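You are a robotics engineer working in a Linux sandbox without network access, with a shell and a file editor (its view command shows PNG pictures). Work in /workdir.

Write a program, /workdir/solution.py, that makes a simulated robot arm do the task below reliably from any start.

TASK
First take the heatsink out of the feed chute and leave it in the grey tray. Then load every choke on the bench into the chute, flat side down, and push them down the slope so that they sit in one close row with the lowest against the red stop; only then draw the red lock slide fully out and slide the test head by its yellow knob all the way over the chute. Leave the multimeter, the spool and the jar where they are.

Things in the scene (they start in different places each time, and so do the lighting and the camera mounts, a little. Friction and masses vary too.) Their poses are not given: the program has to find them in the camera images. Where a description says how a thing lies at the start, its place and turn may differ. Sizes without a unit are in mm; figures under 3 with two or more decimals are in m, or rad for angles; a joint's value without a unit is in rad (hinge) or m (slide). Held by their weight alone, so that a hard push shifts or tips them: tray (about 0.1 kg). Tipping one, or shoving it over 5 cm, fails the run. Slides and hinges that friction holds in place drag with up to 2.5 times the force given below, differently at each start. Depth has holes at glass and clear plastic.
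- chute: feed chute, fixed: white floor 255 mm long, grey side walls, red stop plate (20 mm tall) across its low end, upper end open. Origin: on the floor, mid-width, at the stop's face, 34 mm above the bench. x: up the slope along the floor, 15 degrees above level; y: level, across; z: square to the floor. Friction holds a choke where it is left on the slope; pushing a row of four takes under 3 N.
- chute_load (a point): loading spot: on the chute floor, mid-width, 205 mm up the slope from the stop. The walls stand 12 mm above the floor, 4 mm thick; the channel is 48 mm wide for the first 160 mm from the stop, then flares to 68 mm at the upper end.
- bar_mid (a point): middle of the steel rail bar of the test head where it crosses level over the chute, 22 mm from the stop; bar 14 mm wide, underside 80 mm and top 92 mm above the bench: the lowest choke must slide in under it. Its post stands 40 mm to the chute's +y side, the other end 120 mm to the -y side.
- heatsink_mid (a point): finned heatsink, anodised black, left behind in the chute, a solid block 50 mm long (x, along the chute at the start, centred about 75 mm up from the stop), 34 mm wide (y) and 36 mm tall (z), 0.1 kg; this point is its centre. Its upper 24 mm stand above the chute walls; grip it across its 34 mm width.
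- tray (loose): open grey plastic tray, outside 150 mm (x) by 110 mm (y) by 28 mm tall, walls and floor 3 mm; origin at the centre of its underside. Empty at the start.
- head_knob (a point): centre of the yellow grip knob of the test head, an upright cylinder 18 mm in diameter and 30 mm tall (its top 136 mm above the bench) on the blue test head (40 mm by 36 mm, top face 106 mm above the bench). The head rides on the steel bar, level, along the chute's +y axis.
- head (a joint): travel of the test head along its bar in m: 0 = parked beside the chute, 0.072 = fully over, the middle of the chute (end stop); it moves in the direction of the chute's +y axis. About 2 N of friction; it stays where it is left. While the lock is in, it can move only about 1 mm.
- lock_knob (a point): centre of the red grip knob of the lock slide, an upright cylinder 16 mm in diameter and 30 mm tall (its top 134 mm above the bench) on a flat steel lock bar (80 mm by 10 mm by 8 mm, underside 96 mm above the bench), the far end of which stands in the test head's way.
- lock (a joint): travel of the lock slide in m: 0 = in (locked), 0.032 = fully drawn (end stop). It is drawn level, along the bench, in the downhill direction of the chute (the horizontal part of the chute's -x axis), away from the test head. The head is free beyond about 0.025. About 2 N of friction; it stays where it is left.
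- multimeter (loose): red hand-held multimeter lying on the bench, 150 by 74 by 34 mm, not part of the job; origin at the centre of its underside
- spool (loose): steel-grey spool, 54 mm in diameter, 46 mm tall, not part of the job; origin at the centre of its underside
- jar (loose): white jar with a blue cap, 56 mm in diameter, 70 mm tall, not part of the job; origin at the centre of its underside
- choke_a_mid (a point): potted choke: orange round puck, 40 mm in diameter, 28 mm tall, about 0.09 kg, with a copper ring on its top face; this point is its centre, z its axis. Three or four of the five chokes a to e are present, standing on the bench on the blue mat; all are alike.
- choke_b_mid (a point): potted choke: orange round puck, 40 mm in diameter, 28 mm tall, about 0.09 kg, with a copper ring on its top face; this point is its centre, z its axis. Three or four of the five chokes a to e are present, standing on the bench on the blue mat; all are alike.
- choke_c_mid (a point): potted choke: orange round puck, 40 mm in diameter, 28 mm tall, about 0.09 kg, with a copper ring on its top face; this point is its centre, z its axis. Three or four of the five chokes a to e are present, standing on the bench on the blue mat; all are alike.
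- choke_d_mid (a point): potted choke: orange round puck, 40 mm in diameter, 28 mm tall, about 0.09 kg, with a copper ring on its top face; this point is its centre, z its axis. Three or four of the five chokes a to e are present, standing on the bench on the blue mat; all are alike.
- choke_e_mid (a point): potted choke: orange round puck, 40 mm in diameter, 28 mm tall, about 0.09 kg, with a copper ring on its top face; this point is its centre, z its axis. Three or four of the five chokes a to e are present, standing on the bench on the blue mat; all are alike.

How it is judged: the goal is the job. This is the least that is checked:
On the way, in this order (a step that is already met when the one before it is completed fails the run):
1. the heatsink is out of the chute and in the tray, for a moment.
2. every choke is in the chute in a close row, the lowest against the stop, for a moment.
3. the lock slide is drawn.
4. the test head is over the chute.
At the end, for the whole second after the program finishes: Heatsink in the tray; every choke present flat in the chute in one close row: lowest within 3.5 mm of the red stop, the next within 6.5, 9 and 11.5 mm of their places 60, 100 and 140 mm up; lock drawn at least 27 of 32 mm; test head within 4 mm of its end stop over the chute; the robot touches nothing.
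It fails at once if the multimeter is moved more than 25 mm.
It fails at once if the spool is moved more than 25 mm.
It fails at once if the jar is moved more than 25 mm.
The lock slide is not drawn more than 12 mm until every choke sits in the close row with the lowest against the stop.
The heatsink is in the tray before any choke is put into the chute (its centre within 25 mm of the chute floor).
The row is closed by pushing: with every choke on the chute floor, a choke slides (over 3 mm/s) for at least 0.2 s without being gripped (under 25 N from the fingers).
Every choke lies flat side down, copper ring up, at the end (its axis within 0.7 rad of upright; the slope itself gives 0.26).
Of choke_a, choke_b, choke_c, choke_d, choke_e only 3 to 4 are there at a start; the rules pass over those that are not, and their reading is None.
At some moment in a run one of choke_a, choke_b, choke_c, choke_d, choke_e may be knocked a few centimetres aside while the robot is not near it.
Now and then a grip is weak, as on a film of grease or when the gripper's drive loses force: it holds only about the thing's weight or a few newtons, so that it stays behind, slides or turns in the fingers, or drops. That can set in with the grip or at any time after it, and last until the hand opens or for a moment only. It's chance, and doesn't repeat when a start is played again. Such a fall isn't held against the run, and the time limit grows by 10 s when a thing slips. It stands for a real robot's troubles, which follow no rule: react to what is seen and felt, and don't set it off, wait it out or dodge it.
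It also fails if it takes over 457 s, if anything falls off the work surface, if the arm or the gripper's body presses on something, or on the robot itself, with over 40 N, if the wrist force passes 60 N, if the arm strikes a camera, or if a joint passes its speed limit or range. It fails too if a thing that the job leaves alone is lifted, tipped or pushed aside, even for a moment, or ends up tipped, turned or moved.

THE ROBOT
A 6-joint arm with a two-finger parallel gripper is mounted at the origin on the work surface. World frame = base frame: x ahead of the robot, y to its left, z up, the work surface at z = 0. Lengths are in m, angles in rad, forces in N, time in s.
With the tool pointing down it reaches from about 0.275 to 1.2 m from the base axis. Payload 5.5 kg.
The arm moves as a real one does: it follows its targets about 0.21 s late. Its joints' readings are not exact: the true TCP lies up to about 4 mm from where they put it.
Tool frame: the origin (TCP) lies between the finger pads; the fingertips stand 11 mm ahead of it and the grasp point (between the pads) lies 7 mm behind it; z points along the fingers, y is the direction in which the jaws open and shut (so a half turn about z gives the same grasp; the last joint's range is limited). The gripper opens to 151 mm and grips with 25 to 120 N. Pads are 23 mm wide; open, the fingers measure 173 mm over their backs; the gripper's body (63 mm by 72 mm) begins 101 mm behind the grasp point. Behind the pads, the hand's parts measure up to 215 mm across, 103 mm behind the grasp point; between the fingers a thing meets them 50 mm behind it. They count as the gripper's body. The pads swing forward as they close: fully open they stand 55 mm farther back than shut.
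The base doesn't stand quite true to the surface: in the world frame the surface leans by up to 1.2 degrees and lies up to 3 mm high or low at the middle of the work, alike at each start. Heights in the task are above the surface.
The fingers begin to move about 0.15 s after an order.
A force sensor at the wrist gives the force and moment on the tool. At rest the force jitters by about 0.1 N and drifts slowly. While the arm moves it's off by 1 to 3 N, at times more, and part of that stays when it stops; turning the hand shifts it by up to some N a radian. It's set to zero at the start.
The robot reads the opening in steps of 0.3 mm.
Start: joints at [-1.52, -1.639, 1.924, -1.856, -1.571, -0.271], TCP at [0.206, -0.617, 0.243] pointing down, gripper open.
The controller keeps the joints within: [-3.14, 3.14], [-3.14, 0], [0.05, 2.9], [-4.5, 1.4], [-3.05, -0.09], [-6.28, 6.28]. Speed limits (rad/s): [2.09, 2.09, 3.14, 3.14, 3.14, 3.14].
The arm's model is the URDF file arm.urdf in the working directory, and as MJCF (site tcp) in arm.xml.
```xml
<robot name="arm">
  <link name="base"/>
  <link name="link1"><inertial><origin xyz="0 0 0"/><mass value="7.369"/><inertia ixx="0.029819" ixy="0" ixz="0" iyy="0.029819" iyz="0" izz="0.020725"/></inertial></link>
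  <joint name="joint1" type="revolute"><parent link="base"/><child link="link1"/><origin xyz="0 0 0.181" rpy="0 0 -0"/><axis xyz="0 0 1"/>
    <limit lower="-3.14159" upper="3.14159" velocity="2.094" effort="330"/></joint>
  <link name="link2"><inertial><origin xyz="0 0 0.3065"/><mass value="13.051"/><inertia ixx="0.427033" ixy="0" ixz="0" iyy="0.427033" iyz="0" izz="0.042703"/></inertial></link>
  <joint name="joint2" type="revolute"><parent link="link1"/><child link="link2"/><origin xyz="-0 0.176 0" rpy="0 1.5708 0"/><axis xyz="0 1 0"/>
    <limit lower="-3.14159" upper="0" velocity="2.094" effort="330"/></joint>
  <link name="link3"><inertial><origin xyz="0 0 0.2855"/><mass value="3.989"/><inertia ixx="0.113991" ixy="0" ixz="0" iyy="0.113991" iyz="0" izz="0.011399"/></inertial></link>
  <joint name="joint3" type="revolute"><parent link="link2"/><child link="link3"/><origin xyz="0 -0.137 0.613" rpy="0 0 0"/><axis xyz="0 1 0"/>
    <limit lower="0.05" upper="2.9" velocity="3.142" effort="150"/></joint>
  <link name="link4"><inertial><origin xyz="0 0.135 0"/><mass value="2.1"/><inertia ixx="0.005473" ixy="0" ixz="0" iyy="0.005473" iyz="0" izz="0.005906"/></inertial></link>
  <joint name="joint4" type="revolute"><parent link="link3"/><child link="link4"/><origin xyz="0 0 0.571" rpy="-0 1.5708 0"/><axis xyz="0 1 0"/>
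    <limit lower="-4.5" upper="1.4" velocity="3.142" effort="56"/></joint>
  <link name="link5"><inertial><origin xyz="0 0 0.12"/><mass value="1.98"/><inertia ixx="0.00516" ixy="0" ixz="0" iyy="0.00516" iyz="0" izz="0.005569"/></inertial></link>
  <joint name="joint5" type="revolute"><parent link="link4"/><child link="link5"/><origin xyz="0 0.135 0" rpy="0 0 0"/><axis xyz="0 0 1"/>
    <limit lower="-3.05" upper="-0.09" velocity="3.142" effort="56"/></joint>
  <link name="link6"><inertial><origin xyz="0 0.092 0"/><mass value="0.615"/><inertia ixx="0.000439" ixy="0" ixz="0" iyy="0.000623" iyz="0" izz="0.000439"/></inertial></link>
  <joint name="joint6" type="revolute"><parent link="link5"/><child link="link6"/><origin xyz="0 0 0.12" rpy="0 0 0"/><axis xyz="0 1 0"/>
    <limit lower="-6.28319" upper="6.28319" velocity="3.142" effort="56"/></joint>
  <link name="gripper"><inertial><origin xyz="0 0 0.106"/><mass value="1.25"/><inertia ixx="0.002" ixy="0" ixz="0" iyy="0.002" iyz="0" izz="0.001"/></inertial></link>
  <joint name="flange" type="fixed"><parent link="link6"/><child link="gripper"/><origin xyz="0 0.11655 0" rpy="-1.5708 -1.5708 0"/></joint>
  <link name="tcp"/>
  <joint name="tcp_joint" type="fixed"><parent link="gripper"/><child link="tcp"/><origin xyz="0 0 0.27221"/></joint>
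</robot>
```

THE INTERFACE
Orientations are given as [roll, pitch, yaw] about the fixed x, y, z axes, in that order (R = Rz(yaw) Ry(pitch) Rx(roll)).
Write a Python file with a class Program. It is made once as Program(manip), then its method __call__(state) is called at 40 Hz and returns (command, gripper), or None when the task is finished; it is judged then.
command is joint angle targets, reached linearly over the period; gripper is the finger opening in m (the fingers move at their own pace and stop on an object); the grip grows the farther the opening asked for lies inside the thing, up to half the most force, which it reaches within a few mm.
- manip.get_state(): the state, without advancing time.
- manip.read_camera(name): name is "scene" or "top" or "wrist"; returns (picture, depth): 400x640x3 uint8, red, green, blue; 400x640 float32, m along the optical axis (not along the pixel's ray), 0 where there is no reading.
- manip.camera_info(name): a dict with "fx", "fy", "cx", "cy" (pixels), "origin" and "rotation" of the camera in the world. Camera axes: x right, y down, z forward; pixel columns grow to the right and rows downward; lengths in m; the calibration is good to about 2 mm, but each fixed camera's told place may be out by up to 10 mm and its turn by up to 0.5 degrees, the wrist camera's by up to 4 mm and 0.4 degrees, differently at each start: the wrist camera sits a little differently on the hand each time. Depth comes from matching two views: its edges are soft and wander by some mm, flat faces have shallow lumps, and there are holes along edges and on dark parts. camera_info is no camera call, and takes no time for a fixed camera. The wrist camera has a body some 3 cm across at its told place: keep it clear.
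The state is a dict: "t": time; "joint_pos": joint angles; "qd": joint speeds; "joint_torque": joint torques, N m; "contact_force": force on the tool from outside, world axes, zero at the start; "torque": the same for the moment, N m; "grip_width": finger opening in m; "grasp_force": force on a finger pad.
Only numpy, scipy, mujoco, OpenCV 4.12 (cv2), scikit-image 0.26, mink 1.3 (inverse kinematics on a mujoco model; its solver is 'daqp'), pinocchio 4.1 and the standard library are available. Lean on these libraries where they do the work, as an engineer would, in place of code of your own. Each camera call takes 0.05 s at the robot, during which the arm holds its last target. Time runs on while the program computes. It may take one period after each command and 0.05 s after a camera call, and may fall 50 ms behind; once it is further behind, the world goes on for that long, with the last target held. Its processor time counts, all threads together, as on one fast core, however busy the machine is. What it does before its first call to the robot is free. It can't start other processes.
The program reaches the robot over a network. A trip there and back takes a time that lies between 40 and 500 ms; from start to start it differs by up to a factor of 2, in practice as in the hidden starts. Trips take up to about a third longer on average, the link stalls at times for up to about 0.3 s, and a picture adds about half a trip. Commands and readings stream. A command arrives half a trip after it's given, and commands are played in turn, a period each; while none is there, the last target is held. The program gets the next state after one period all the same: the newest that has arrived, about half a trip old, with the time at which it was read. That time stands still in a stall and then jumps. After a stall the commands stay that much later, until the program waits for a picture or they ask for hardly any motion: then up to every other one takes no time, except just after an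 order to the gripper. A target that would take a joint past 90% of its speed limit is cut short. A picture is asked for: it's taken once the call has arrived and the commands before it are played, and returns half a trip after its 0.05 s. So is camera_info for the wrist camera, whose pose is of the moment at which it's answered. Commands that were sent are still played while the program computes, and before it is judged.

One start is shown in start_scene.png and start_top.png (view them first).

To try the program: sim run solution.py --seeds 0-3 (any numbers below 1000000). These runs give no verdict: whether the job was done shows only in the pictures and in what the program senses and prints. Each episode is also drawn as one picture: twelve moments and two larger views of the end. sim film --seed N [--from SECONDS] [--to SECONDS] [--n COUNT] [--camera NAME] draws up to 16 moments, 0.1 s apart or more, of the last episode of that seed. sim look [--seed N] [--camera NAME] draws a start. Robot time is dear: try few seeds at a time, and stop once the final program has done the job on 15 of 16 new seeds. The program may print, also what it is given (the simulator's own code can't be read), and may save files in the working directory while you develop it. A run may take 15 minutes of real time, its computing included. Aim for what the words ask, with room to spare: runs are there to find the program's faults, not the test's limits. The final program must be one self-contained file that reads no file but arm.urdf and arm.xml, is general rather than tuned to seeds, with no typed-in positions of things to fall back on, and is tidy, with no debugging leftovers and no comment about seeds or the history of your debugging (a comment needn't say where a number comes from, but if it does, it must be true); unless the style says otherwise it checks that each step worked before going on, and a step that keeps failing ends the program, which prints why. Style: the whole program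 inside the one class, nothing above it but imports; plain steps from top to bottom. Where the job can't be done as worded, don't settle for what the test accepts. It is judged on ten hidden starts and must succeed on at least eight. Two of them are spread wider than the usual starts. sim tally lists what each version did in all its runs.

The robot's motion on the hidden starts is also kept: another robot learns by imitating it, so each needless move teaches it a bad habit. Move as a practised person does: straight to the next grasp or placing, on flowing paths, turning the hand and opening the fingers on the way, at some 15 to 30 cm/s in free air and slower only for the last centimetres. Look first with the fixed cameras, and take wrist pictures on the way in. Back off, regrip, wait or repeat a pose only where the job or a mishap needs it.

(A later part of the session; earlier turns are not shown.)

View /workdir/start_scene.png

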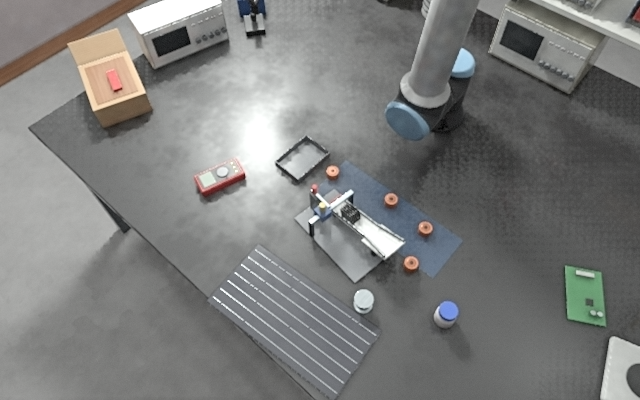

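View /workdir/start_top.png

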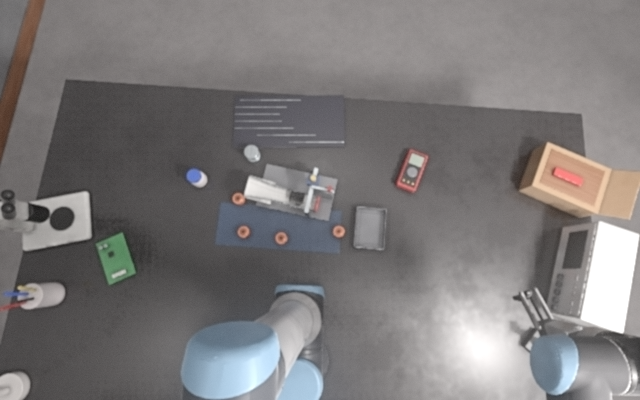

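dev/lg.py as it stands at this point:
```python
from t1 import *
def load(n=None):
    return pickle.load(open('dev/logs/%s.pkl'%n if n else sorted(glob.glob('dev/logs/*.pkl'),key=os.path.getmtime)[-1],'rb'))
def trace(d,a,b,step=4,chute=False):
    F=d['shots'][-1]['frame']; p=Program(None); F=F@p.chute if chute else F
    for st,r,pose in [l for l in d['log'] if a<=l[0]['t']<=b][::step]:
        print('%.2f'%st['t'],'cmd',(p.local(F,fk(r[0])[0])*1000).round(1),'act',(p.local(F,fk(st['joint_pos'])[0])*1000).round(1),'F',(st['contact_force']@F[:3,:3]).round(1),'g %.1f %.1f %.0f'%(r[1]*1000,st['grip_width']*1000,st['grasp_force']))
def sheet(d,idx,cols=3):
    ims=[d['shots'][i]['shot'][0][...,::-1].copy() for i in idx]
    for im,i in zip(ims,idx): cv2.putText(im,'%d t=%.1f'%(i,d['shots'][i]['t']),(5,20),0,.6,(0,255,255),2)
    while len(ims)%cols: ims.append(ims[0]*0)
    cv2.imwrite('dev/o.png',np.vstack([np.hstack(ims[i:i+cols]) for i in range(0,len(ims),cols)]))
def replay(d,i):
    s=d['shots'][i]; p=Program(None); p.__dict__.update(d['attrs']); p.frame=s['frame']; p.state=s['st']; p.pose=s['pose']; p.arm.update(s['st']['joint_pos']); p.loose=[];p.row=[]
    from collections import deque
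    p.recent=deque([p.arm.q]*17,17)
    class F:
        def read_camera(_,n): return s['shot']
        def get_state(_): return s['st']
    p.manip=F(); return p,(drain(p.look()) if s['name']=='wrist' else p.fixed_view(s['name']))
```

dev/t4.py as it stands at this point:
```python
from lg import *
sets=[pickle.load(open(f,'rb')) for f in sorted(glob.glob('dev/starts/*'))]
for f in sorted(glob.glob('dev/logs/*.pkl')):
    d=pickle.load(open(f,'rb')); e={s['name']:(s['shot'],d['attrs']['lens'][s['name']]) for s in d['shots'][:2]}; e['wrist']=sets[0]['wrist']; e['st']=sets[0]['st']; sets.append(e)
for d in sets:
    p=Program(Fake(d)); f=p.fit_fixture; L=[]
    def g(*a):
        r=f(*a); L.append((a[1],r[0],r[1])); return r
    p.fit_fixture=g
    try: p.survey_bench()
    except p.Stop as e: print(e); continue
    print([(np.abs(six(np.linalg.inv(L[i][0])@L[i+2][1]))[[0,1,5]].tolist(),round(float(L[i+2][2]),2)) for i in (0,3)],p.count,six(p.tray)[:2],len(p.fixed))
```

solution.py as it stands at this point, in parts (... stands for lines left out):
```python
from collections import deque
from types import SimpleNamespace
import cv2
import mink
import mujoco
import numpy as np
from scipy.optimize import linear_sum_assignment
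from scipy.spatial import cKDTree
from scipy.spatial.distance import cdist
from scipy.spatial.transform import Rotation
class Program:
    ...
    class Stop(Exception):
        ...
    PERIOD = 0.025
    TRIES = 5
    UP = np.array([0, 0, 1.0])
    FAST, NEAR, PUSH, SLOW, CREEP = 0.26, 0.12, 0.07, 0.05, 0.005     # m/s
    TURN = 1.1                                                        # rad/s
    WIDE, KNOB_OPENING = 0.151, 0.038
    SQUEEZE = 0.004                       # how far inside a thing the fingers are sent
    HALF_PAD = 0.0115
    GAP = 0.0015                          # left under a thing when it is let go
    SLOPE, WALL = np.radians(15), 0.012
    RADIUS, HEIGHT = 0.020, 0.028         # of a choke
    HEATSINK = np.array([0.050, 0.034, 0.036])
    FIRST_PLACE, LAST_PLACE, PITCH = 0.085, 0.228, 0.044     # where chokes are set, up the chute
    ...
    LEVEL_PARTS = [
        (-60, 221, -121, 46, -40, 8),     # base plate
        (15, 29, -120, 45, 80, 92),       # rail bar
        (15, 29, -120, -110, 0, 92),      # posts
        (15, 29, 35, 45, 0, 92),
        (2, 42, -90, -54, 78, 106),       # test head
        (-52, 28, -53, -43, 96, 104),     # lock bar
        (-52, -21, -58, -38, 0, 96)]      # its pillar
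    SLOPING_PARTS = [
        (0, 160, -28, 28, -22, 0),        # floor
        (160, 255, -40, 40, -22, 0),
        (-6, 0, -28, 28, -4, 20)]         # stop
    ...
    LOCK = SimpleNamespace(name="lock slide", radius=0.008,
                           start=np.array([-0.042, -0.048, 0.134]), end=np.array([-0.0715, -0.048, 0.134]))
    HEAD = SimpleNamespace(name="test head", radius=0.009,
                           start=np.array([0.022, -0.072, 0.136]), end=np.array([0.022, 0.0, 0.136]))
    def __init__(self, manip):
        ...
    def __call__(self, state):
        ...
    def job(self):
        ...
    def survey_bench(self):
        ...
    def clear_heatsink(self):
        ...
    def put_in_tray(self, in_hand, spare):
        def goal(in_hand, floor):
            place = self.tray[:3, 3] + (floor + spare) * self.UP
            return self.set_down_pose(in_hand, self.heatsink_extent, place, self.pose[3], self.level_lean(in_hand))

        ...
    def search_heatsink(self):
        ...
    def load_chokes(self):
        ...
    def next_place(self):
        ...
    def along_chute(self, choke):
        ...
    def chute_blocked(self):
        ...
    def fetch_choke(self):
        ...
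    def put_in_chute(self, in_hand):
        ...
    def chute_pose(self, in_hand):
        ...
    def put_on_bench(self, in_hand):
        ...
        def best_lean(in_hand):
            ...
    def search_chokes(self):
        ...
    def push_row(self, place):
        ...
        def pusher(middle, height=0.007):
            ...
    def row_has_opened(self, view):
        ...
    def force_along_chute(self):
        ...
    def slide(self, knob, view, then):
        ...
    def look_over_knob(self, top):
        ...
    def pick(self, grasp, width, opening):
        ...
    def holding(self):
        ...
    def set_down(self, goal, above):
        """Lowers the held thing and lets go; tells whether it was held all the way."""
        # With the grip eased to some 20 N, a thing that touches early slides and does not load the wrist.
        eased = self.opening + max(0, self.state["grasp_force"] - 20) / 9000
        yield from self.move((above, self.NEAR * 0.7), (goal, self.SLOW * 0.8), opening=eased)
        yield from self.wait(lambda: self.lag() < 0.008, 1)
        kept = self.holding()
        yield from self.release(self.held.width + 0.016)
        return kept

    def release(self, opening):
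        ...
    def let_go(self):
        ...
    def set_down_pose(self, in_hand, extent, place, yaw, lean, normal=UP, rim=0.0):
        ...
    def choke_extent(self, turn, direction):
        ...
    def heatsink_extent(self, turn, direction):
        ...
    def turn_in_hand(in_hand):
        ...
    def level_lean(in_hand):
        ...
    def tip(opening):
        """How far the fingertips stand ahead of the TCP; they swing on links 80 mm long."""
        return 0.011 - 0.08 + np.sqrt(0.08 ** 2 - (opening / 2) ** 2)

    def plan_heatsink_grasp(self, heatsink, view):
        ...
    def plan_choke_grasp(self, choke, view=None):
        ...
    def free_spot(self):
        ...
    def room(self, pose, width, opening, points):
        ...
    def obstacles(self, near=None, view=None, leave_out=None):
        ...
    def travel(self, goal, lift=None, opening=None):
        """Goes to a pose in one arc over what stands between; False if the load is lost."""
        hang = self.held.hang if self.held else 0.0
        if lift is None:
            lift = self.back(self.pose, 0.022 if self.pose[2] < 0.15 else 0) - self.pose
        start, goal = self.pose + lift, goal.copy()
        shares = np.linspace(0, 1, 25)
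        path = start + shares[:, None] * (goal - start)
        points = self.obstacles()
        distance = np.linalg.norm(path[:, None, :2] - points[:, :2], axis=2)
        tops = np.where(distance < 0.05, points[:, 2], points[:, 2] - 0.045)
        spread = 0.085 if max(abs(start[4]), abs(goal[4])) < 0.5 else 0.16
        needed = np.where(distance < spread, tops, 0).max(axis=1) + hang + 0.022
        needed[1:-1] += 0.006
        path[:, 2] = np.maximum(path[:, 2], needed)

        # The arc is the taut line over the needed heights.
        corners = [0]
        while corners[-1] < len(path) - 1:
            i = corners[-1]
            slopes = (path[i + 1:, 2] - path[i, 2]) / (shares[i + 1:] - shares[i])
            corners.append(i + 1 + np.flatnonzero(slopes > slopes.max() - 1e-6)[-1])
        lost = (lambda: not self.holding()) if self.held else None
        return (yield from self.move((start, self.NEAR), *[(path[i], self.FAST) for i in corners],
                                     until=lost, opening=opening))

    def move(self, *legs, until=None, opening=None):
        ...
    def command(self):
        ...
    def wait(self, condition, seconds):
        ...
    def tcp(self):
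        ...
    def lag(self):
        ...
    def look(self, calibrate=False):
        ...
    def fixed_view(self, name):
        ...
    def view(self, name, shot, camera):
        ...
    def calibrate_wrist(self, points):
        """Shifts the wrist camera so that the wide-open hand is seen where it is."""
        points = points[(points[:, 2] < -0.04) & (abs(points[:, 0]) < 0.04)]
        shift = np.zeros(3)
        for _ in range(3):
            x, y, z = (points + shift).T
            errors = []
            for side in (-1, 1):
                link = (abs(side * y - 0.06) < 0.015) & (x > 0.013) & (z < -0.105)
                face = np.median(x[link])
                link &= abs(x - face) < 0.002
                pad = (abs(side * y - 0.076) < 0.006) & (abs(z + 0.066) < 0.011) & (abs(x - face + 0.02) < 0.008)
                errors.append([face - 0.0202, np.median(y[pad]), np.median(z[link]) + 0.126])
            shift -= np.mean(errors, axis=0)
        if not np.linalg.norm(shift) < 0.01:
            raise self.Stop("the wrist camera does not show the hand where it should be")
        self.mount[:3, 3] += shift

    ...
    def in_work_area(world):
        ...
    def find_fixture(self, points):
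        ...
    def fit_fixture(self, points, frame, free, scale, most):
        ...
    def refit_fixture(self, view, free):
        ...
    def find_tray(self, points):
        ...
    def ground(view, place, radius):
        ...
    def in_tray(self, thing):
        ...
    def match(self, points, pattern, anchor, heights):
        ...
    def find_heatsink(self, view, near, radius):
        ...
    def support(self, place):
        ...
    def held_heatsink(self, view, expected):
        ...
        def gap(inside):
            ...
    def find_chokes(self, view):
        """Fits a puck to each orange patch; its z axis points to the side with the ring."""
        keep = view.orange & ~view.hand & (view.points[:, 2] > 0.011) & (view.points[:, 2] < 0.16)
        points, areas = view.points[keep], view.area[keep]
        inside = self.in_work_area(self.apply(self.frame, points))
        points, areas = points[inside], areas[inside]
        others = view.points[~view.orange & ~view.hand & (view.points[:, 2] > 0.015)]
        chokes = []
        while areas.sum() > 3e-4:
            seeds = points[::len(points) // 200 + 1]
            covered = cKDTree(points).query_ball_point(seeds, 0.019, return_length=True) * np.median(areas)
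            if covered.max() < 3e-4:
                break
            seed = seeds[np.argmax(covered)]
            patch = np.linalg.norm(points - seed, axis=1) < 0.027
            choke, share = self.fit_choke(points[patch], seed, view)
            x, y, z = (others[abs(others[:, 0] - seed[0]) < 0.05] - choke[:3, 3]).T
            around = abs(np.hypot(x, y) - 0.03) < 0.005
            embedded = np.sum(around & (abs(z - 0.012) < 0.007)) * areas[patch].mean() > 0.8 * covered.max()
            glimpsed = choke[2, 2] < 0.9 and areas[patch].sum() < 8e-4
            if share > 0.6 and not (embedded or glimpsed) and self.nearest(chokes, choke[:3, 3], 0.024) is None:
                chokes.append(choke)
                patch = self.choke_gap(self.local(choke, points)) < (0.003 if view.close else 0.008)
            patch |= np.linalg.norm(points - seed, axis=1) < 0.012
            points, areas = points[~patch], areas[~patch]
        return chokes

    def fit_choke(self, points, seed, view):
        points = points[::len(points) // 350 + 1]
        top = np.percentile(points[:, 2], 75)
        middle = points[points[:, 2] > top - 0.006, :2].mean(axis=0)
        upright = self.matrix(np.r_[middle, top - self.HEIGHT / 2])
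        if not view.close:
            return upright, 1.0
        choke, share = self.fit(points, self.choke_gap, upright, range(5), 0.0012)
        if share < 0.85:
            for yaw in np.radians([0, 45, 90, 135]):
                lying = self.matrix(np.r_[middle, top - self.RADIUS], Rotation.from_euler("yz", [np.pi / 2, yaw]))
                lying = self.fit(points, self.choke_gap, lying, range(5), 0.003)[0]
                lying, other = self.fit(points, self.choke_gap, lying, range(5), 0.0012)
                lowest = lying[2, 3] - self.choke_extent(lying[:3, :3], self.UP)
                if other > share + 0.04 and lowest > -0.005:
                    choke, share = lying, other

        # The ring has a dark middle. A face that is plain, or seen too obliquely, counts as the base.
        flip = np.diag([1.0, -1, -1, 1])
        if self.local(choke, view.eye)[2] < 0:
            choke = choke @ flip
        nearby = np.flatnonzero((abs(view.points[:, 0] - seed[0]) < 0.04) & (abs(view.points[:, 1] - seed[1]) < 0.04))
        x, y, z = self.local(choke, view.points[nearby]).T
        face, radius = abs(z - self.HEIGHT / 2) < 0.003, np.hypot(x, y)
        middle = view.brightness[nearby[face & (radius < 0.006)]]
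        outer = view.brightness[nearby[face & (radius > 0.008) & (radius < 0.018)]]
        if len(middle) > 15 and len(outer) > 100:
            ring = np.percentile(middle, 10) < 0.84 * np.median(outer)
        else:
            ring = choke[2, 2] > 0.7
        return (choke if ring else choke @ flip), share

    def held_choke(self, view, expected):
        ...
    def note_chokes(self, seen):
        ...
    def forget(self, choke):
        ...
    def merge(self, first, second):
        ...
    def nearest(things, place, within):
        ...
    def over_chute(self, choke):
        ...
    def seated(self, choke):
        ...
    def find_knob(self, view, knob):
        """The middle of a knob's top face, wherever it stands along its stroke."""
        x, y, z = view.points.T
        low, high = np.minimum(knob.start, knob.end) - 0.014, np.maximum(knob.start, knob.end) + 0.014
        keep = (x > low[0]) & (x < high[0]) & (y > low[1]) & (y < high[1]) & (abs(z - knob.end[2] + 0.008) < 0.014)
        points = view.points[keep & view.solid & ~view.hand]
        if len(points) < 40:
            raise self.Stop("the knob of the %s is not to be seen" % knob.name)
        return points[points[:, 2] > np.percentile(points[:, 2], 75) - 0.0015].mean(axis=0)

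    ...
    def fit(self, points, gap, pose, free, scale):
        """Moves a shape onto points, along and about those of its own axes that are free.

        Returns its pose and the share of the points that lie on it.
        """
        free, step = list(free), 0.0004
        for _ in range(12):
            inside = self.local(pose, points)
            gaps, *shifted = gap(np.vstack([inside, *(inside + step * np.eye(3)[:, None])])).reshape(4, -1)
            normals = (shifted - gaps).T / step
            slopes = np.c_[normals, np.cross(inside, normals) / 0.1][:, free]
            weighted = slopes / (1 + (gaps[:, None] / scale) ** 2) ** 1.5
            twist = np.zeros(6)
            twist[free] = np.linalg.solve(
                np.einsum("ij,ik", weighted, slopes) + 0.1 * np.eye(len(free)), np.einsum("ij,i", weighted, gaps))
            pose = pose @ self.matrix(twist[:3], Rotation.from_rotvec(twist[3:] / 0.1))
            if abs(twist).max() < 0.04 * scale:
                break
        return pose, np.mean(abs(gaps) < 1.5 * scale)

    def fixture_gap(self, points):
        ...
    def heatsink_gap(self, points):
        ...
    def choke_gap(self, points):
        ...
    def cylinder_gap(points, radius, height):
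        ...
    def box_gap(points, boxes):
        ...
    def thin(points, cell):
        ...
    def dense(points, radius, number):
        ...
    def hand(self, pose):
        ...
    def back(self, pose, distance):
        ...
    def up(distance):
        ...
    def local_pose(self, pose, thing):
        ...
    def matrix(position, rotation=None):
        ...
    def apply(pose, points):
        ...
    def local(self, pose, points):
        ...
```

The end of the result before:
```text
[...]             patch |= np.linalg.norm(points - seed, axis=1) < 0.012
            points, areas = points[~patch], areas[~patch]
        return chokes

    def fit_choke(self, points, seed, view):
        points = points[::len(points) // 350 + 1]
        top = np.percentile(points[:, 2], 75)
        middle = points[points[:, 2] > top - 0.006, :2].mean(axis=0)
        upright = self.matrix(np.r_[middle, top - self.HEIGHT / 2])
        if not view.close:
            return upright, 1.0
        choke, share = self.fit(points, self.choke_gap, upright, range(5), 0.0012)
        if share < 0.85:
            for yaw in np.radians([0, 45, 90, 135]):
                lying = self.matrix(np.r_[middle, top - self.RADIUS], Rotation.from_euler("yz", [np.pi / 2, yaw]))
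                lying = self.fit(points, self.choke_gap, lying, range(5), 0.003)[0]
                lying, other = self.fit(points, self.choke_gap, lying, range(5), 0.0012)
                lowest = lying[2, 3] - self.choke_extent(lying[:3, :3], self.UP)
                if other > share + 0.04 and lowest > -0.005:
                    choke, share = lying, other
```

```bash
cd /workdir; cat > /tmp/e1.py <<'E'
exec(open('/tmp/e.py').read())
rep('''        eased = self.opening + max(0, self.state["grasp_force"] - 20) / 9000
        yield from self.move((above, self.NEAR * 0.7), (goal, self.SLOW * 0.8), opening=eased)''','''        self.opening += max(0, self.state["grasp_force"] - 20) / 9000
        yield from self.move((above, self.NEAR * 0.7), (goal, self.SLOW * 0.8))''')
rep("they swing on links 80 mm long","they swing on an arc of about 80 mm radius")
rep('''        """Shifts the wrist camera so that the wide-open hand is seen where it is."""''','''        """Shifts the wrist camera so that the wide-open hand is seen where it is.

        The outer links' side faces give the tool's x and z, the pads' inner faces its y.
        """''')
rep('''            return self.set_down_pose(in_hand, self.heatsink_extent, place, self.pose[3], self.level_lean(in_hand))''','''            lean = self.level_lean(in_hand)
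            return self.set_down_pose(in_hand, self.heatsink_extent, place, self.pose[3], lean)''')
rep('''                pad = (abs(side * y - 0.076) < 0.006) & (abs(z + 0.066) < 0.011) & (abs(x - face + 0.02) < 0.008)
''','''                pad = (abs(side * y - 0.076) < 0.006) & (abs(z + 0.066) < 0.011)
                pad &= abs(x - face + 0.02) < 0.008
''')
rep('''                lying = self.matrix(np.r_[middle, top - self.RADIUS], Rotation.from_euler("yz", [np.pi / 2, yaw]))
''','''                turn = Rotation.from_euler("yz", [np.pi / 2, yaw])
                lying = self.matrix(np.r_[middle, top - self.RADIUS], turn)
''')
rep('''        nearby = np.flatnonzero((abs(view.points[:, 0] - seed[0]) < 0.04) & (abs(view.points[:, 1] - seed[1]) < 0.04))
''','''        nearby = np.flatnonzero(abs(view.points[:, 0] - seed[0]) < 0.04)
''')
rep('''        keep = (x > low[0]) & (x < high[0]) & (y > low[1]) & (y < high[1]) & (abs(z - knob.end[2] + 0.008) < 0.014)
''','''        keep = (x > low[0]) & (x < high[0]) & (y > low[1]) & (y < high[1])
        keep &= abs(z - knob.end[2] + 0.008) < 0.014
''')
rep('''            twist[free] = np.linalg.solve(
                np.einsum("ij,ik", weighted, slopes) + 0.1 * np.eye(len(free)), np.einsum("ij,i", weighted, gaps))
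''','''            twist[free] = np.linalg.solve(np.einsum("ij,ik", weighted, slopes) + 0.1 * np.eye(len(free)),
                                          np.einsum("ij,i", weighted, gaps))
''')
rep('''            x, y, z = (others[abs(others''','''
            # Not a choke: a patch set in a larger face. Not to be trusted: a glimpse of a toppled one.
            x, y, z = (others[abs(others''')
rep("        start, goal = self.pose + lift, goal.copy()\n","        start = self.pose + lift\n")
rep("# The ring has a dark middle. A face that is plain, or seen too obliquely, counts as the base.","# The ring has a dark middle. A face that is hardly in sight has the ring if it looks up.")
save()
t=s.replace("            if share > 0.6 and not (emb","            self.ST.append((covered.max()*1e4,np.sum(around & (abs(z - 0.012) < 0.007)) * areas[patch].mean()/covered.max()))\n            if share > 0.6 and not (emb")
open('/workdir/dev/sol_stat.py','w').write(t)
E
python /tmp/e1.py; cd dev; cat > t5.py <<'E'
from lg import *
import sol_stat
sets=[pickle.load(open(f,'rb')) for f in sorted(glob.glob('dev/starts/*'))]
for f in sorted(glob.glob('dev/logs/*.pkl')):
    d=pickle.load(open(f,'rb')); e={s['name']:(s['shot'],d['attrs']['lens'][s['name']]) for s in d['shots'][:2]}; e['wrist']=sets[0]['wrist']; e['st']=sets[0]['st']; sets.append(e)
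    # force steps while the hand moves fast
    L=d['log']
    if len(L)>100:
        P=np.array([fk(l[0]['joint_pos'])[0] for l in L]); T=np.array([l[0]['t'] for l in L]); F=np.array([l[0]['contact_force'] for l in L])
        v=np.linalg.norm(P[8:]-P[:-8],axis=1)/np.maximum(T[8:]-T[:-8],.05); dF=np.linalg.norm(F[6:-2]-F[2:-6],axis=1); k=v>0.1
        print(os.path.basename(f),'vmax %.2f'%v.max(),'dF fast %.1f at %.1f'%(dF[k].max(),T[4:-4][k][dF[k].argmax()]))
sol_stat.Program.ST=[]
for d in sets: sol_stat.Program(Fake(d)).survey_bench()
S=np.array(sol_stat.Program.ST); a=S[:,1]<.8
print(len(sets),'accepted',S[a].min(0),S[a].max(0),'rejected',S[~a].min(0),S[~a].max(0))
E
python t5.py
```

```text
2235340.pkl vmax 0.26 dF fast 3.4 at 23.6
2237870.pkl vmax 0.26 dF fast 2.6 at 24.4
2238070.pkl vmax 0.26 dF fast 3.0 at 16.1
2238076.pkl vmax 0.26 dF fast 3.0 at 28.4
2240727.pkl vmax 0.26 dF fast 3.5 at 4.1
2240837.pkl vmax 0.26 dF fast 3.1 at 63.7
2240884.pkl vmax 0.26 dF fast 3.3 at 35.3
2241001.pkl vmax 0.26 dF fast 3.7 at 28.0
2242092.pkl vmax 0.26 dF fast 3.6 at 20.6
2242260.pkl vmax 0.26 dF fast 2.9 at 39.1
2245926.pkl vmax 0.26 dF fast 3.0 at 15.1
2248336.pkl vmax 0.26 dF fast 3.2 at 26.1
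2248630.pkl vmax 0.26 dF fast 3.5 at 54.0
224985889.pkl vmax 0.26 dF fast 17.7 at 42.2
224986002.pkl vmax 0.26 dF fast 2.7 at 27.7
224986114.pkl vmax 0.26 dF fast 3.1 at 12.9
224986451.pkl vmax 0.26 dF fast 3.3 at 28.1
225109604.pkl vmax 0.26 dF fast 3.1 at 13.7
225122432.pkl vmax 0.26 dF fast 3.2 at 46.9
33 accepted [8.1958 0.    ] [13.0486  0.0504] rejected [3.0017 1.0683] [6.4907 2.5357]
```

```bash
cd /workdir/dev; grep -v refit logs/224985889.txt | sed -n 8,32p | cut -c1-220; python -c "
from lg import *
d=load(224985889); trace(d,41.2,42.8,3)"; cd ..; sim film --seed 12 --from 40.4 --to 42.9 --n 12 --camera wrist
```

```text
15.3 pick [ 0.068 -0.002  0.082 -0.001  0.   ] (np.float64(0.034), np.float64(0.056)) True 0.0319 44.9
18.1 heldhs [0.0, 0.0, 12.2, 180.0, -15.0, 0.0] [-2.0, -0.0, 11.6, 180.0, -16.0, 0.0]
20.0 set_down [-0.167  0.025  0.033 -0.001 -0.279] True
22.2 chokes [[-14.6, 100.7, 13.5, 0.0, 0.01, 1.0], [208.8, 275.8, 13.8, 0.01, -0.01, 1.0]]
22.2 plan [-0.015  0.101  0.022  0.     0.   ] 0.04 0.06 0.0122
24.1 pick [-0.015  0.101  0.022  0.     0.   ] (0.04, 0.06) True 0.0382 28.2
26.5 chokes [[67.6, 0.2, 127.9, -0.27, 0.0, 0.96], [208.9, 275.6, 14.7, -0.03, 0.01, 1.0]]
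26.5 held [0.1, 0.2, 9.4, 0.01, 0.0, -1.0]
27.0 INJECT drop [ 0.07  -0.     0.101  0.     0.255]
28.6 set_down [ 0.076 -0.     0.08   0.     0.255] False
30.8 chokes [[40.0, -5.1, 69.8, 0.91, 0.06, -0.42], [199.1, 97.7, 14.3, 0.0, 0.01, 1.0], [207.5, 276.6, 14.2, -0.01, 0.02, 1.0]]
30.8 chokes [[369.3, 139.1, 14.3, 0.0, 0.0, 1.0], [213.5, 271.4, 11.9, 0.0, 0.0, 1.0], [205.5, 93.3, 14.8, 0.0, 0.0, 1.0], [43.8, -7.1, 72.1, 0.0, 0.0, 1.0]]
34.2 chokes [[205.8, 273.7, 14.1, -0.03, 0.0, 1.0], [38.0, -7.8, 72.1, -0.91, -0.06, 0.41]]
34.2 plan [ 0.039 -0.008  0.076  0.    -0.35 ] 0.04 0.05 0.0019
36.5 chokes [[40.1, -6.4, 70.1, 0.91, 0.07, -0.41], [206.9, 275.1, 14.0, 0.01, 0.02, 1.0]]
36.5 plan [ 0.043 -0.006  0.073  0.262 -0.78 ] 0.04 0.06 0.0026
38.8 chokes [[38.0, -7.6, 71.9, -0.91, -0.06, 0.41]]
38.8 plan [ 0.04  -0.008  0.076  0.    -0.35 ] 0.04 0.06 0.0012
41.3 pick [ 0.04  -0.008  0.076  0.    -0.35 ] (0.04, 0.06) True 0.0398 16.5
41.3 bench [0.0, 0.0, 4.5, 1.0, -0.06, -0.07]
44.0 chokes [[-41.9, 111.3, 55.4, -0.74, -0.66, -0.12], [200.4, 98.2, 14.9, -0.02, -0.01, 1.0]]
44.0 held [-5.3, 0.0, 11.0, 1.0, 0.01, 0.05]
45.6 set_down [-0.05   0.104  0.033  0.739 -0.049] True
48.5 chokes [[197.7, 95.7, 14.5, -0.01, 0.01, 1.0], [206.0, 273.7, 13.8, 0.0, 0.01, 1.0], [365.6, 140.4, 14.1, 0.0, -0.02, 1.0]]
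48.5 plan [0.206 0.274 0.023 0.    0.   ] 0.04 0.06 0.1677
41.20 cmd [39.5 -7.5 75.5] act [39.6 -7.5 75.7] F [0.7 0.2 0.1] g 36.0 58.5 0
41.27 cmd [39.5 -7.5 75.5] act [39.6 -7.6 75.6] F [0.6 0.3 0.3] g 36.0 47.1 0
41.36 cmd [39.6 -7.5 75.6] act [39.5 -7.2 75.5] F [0.3 7.  8.4] g 36.0 38.2 35
41.42 cmd [39.9 -7.5 76.4] act [39.5 -7.3 75.6] F [0.5 6.7 8.4] g 36.0 37.3 48
41.50 cmd [40.9 -7.6 79.3] act [39.4 -6.9 75.5] F [-1.5  7.   1.4] g 36.0 37.3 43
41.58 cmd [42.8 -7.6 85.6] act [39.4 -6.8 75.2] F [-0.3  5.4  0.6] g 36.0 38.9 15
41.66 cmd [44.7 -7.8 96.2] act [39.4 -6.8 75.1] F [-0.1  5.3 -0.1] g 36.0 39.5 7
41.73 cmd [ 45.9  -7.8 111. ] act [39.4 -6.8 75.1] F [0.  5.3 0.1] g 36.0 39.5 7
41.80 cmd [ 45.4  -6.7 127.9] act [39.4 -6.8 75.1] F [ 0.1  5.2 -0.3] g 36.0 39.5 7
41.88 cmd [ 42.   -2.5 142. ] act [39.6 -6.8 75.4] F [ 0.2  4.9 -0.6] g 36.0 39.5 7
41.96 cmd [ 35.6   5.2 149.7] act [40.  -6.7 76.5] F [-0.   4.5 -1.2] g 36.0 39.5 7
42.03 cmd [ 27.1  15.6 151.4] act [41.  -6.8 79.5] F [ 1.9  1.6 -6.1] g 36.0 37.6 29
42.10 cmd [ 17.9  26.8 150.2] act [42.7 -6.7 84.3] F [ 10.8  -0.7 -16.3] g 36.0 37.0 37
42.17 cmd [  8.8  38.1 148.4] act [44.8 -6.3 92.6] F [ 14.3   0.9 -18.2] g 36.0 37.0 36
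42.26 cmd [ -0.3  49.3 146.4] act [ 45.3  -6.5 106.8] F [ 7.   0.3 -8.3] g 36.0 37.0 32
42.33 cmd [ -9.2  60.3 142.7] act [ 44.5  -5.8 121.3] F [-0.8  0.1  0.4] g 36.0 37.0 31
42.41 cmd [-17.6  70.8 135.4] act [ 41.2  -2.4 134. ] F [ 1.6 -0.3  0.9] g 36.0 37.0 31
42.48 cmd [-25.6  80.6 123.8] act [ 35.8   4.2 142.6] F [ 1.7 -0.1  0.2] g 36.0 37.0 31
42.56 cmd [-32.9  89.7 109.2] act [ 28.4  13.1 147. ] F [1.9 0.5 0.7] g 36.0 37.0 31
42.62 cmd [-39.   97.3  93.4] act [ 20.8  22.2 148.3] F [ 0.2  0.5 -0.9] g 36.0 37.0 31
42.70 cmd [-43.2 102.8  79.5] act [ 11.9  33.1 148.2] F [-0.4  0.1 -0.5] g 36.0 37.0 31
42.77 cmd [-45.4 105.9  70.2] act [  2.9  44.1 146.6] F [-0.6  1.3 -0.1] g 36.0 37.0 31
picture: /workdir/pics/part_3_12.png
```

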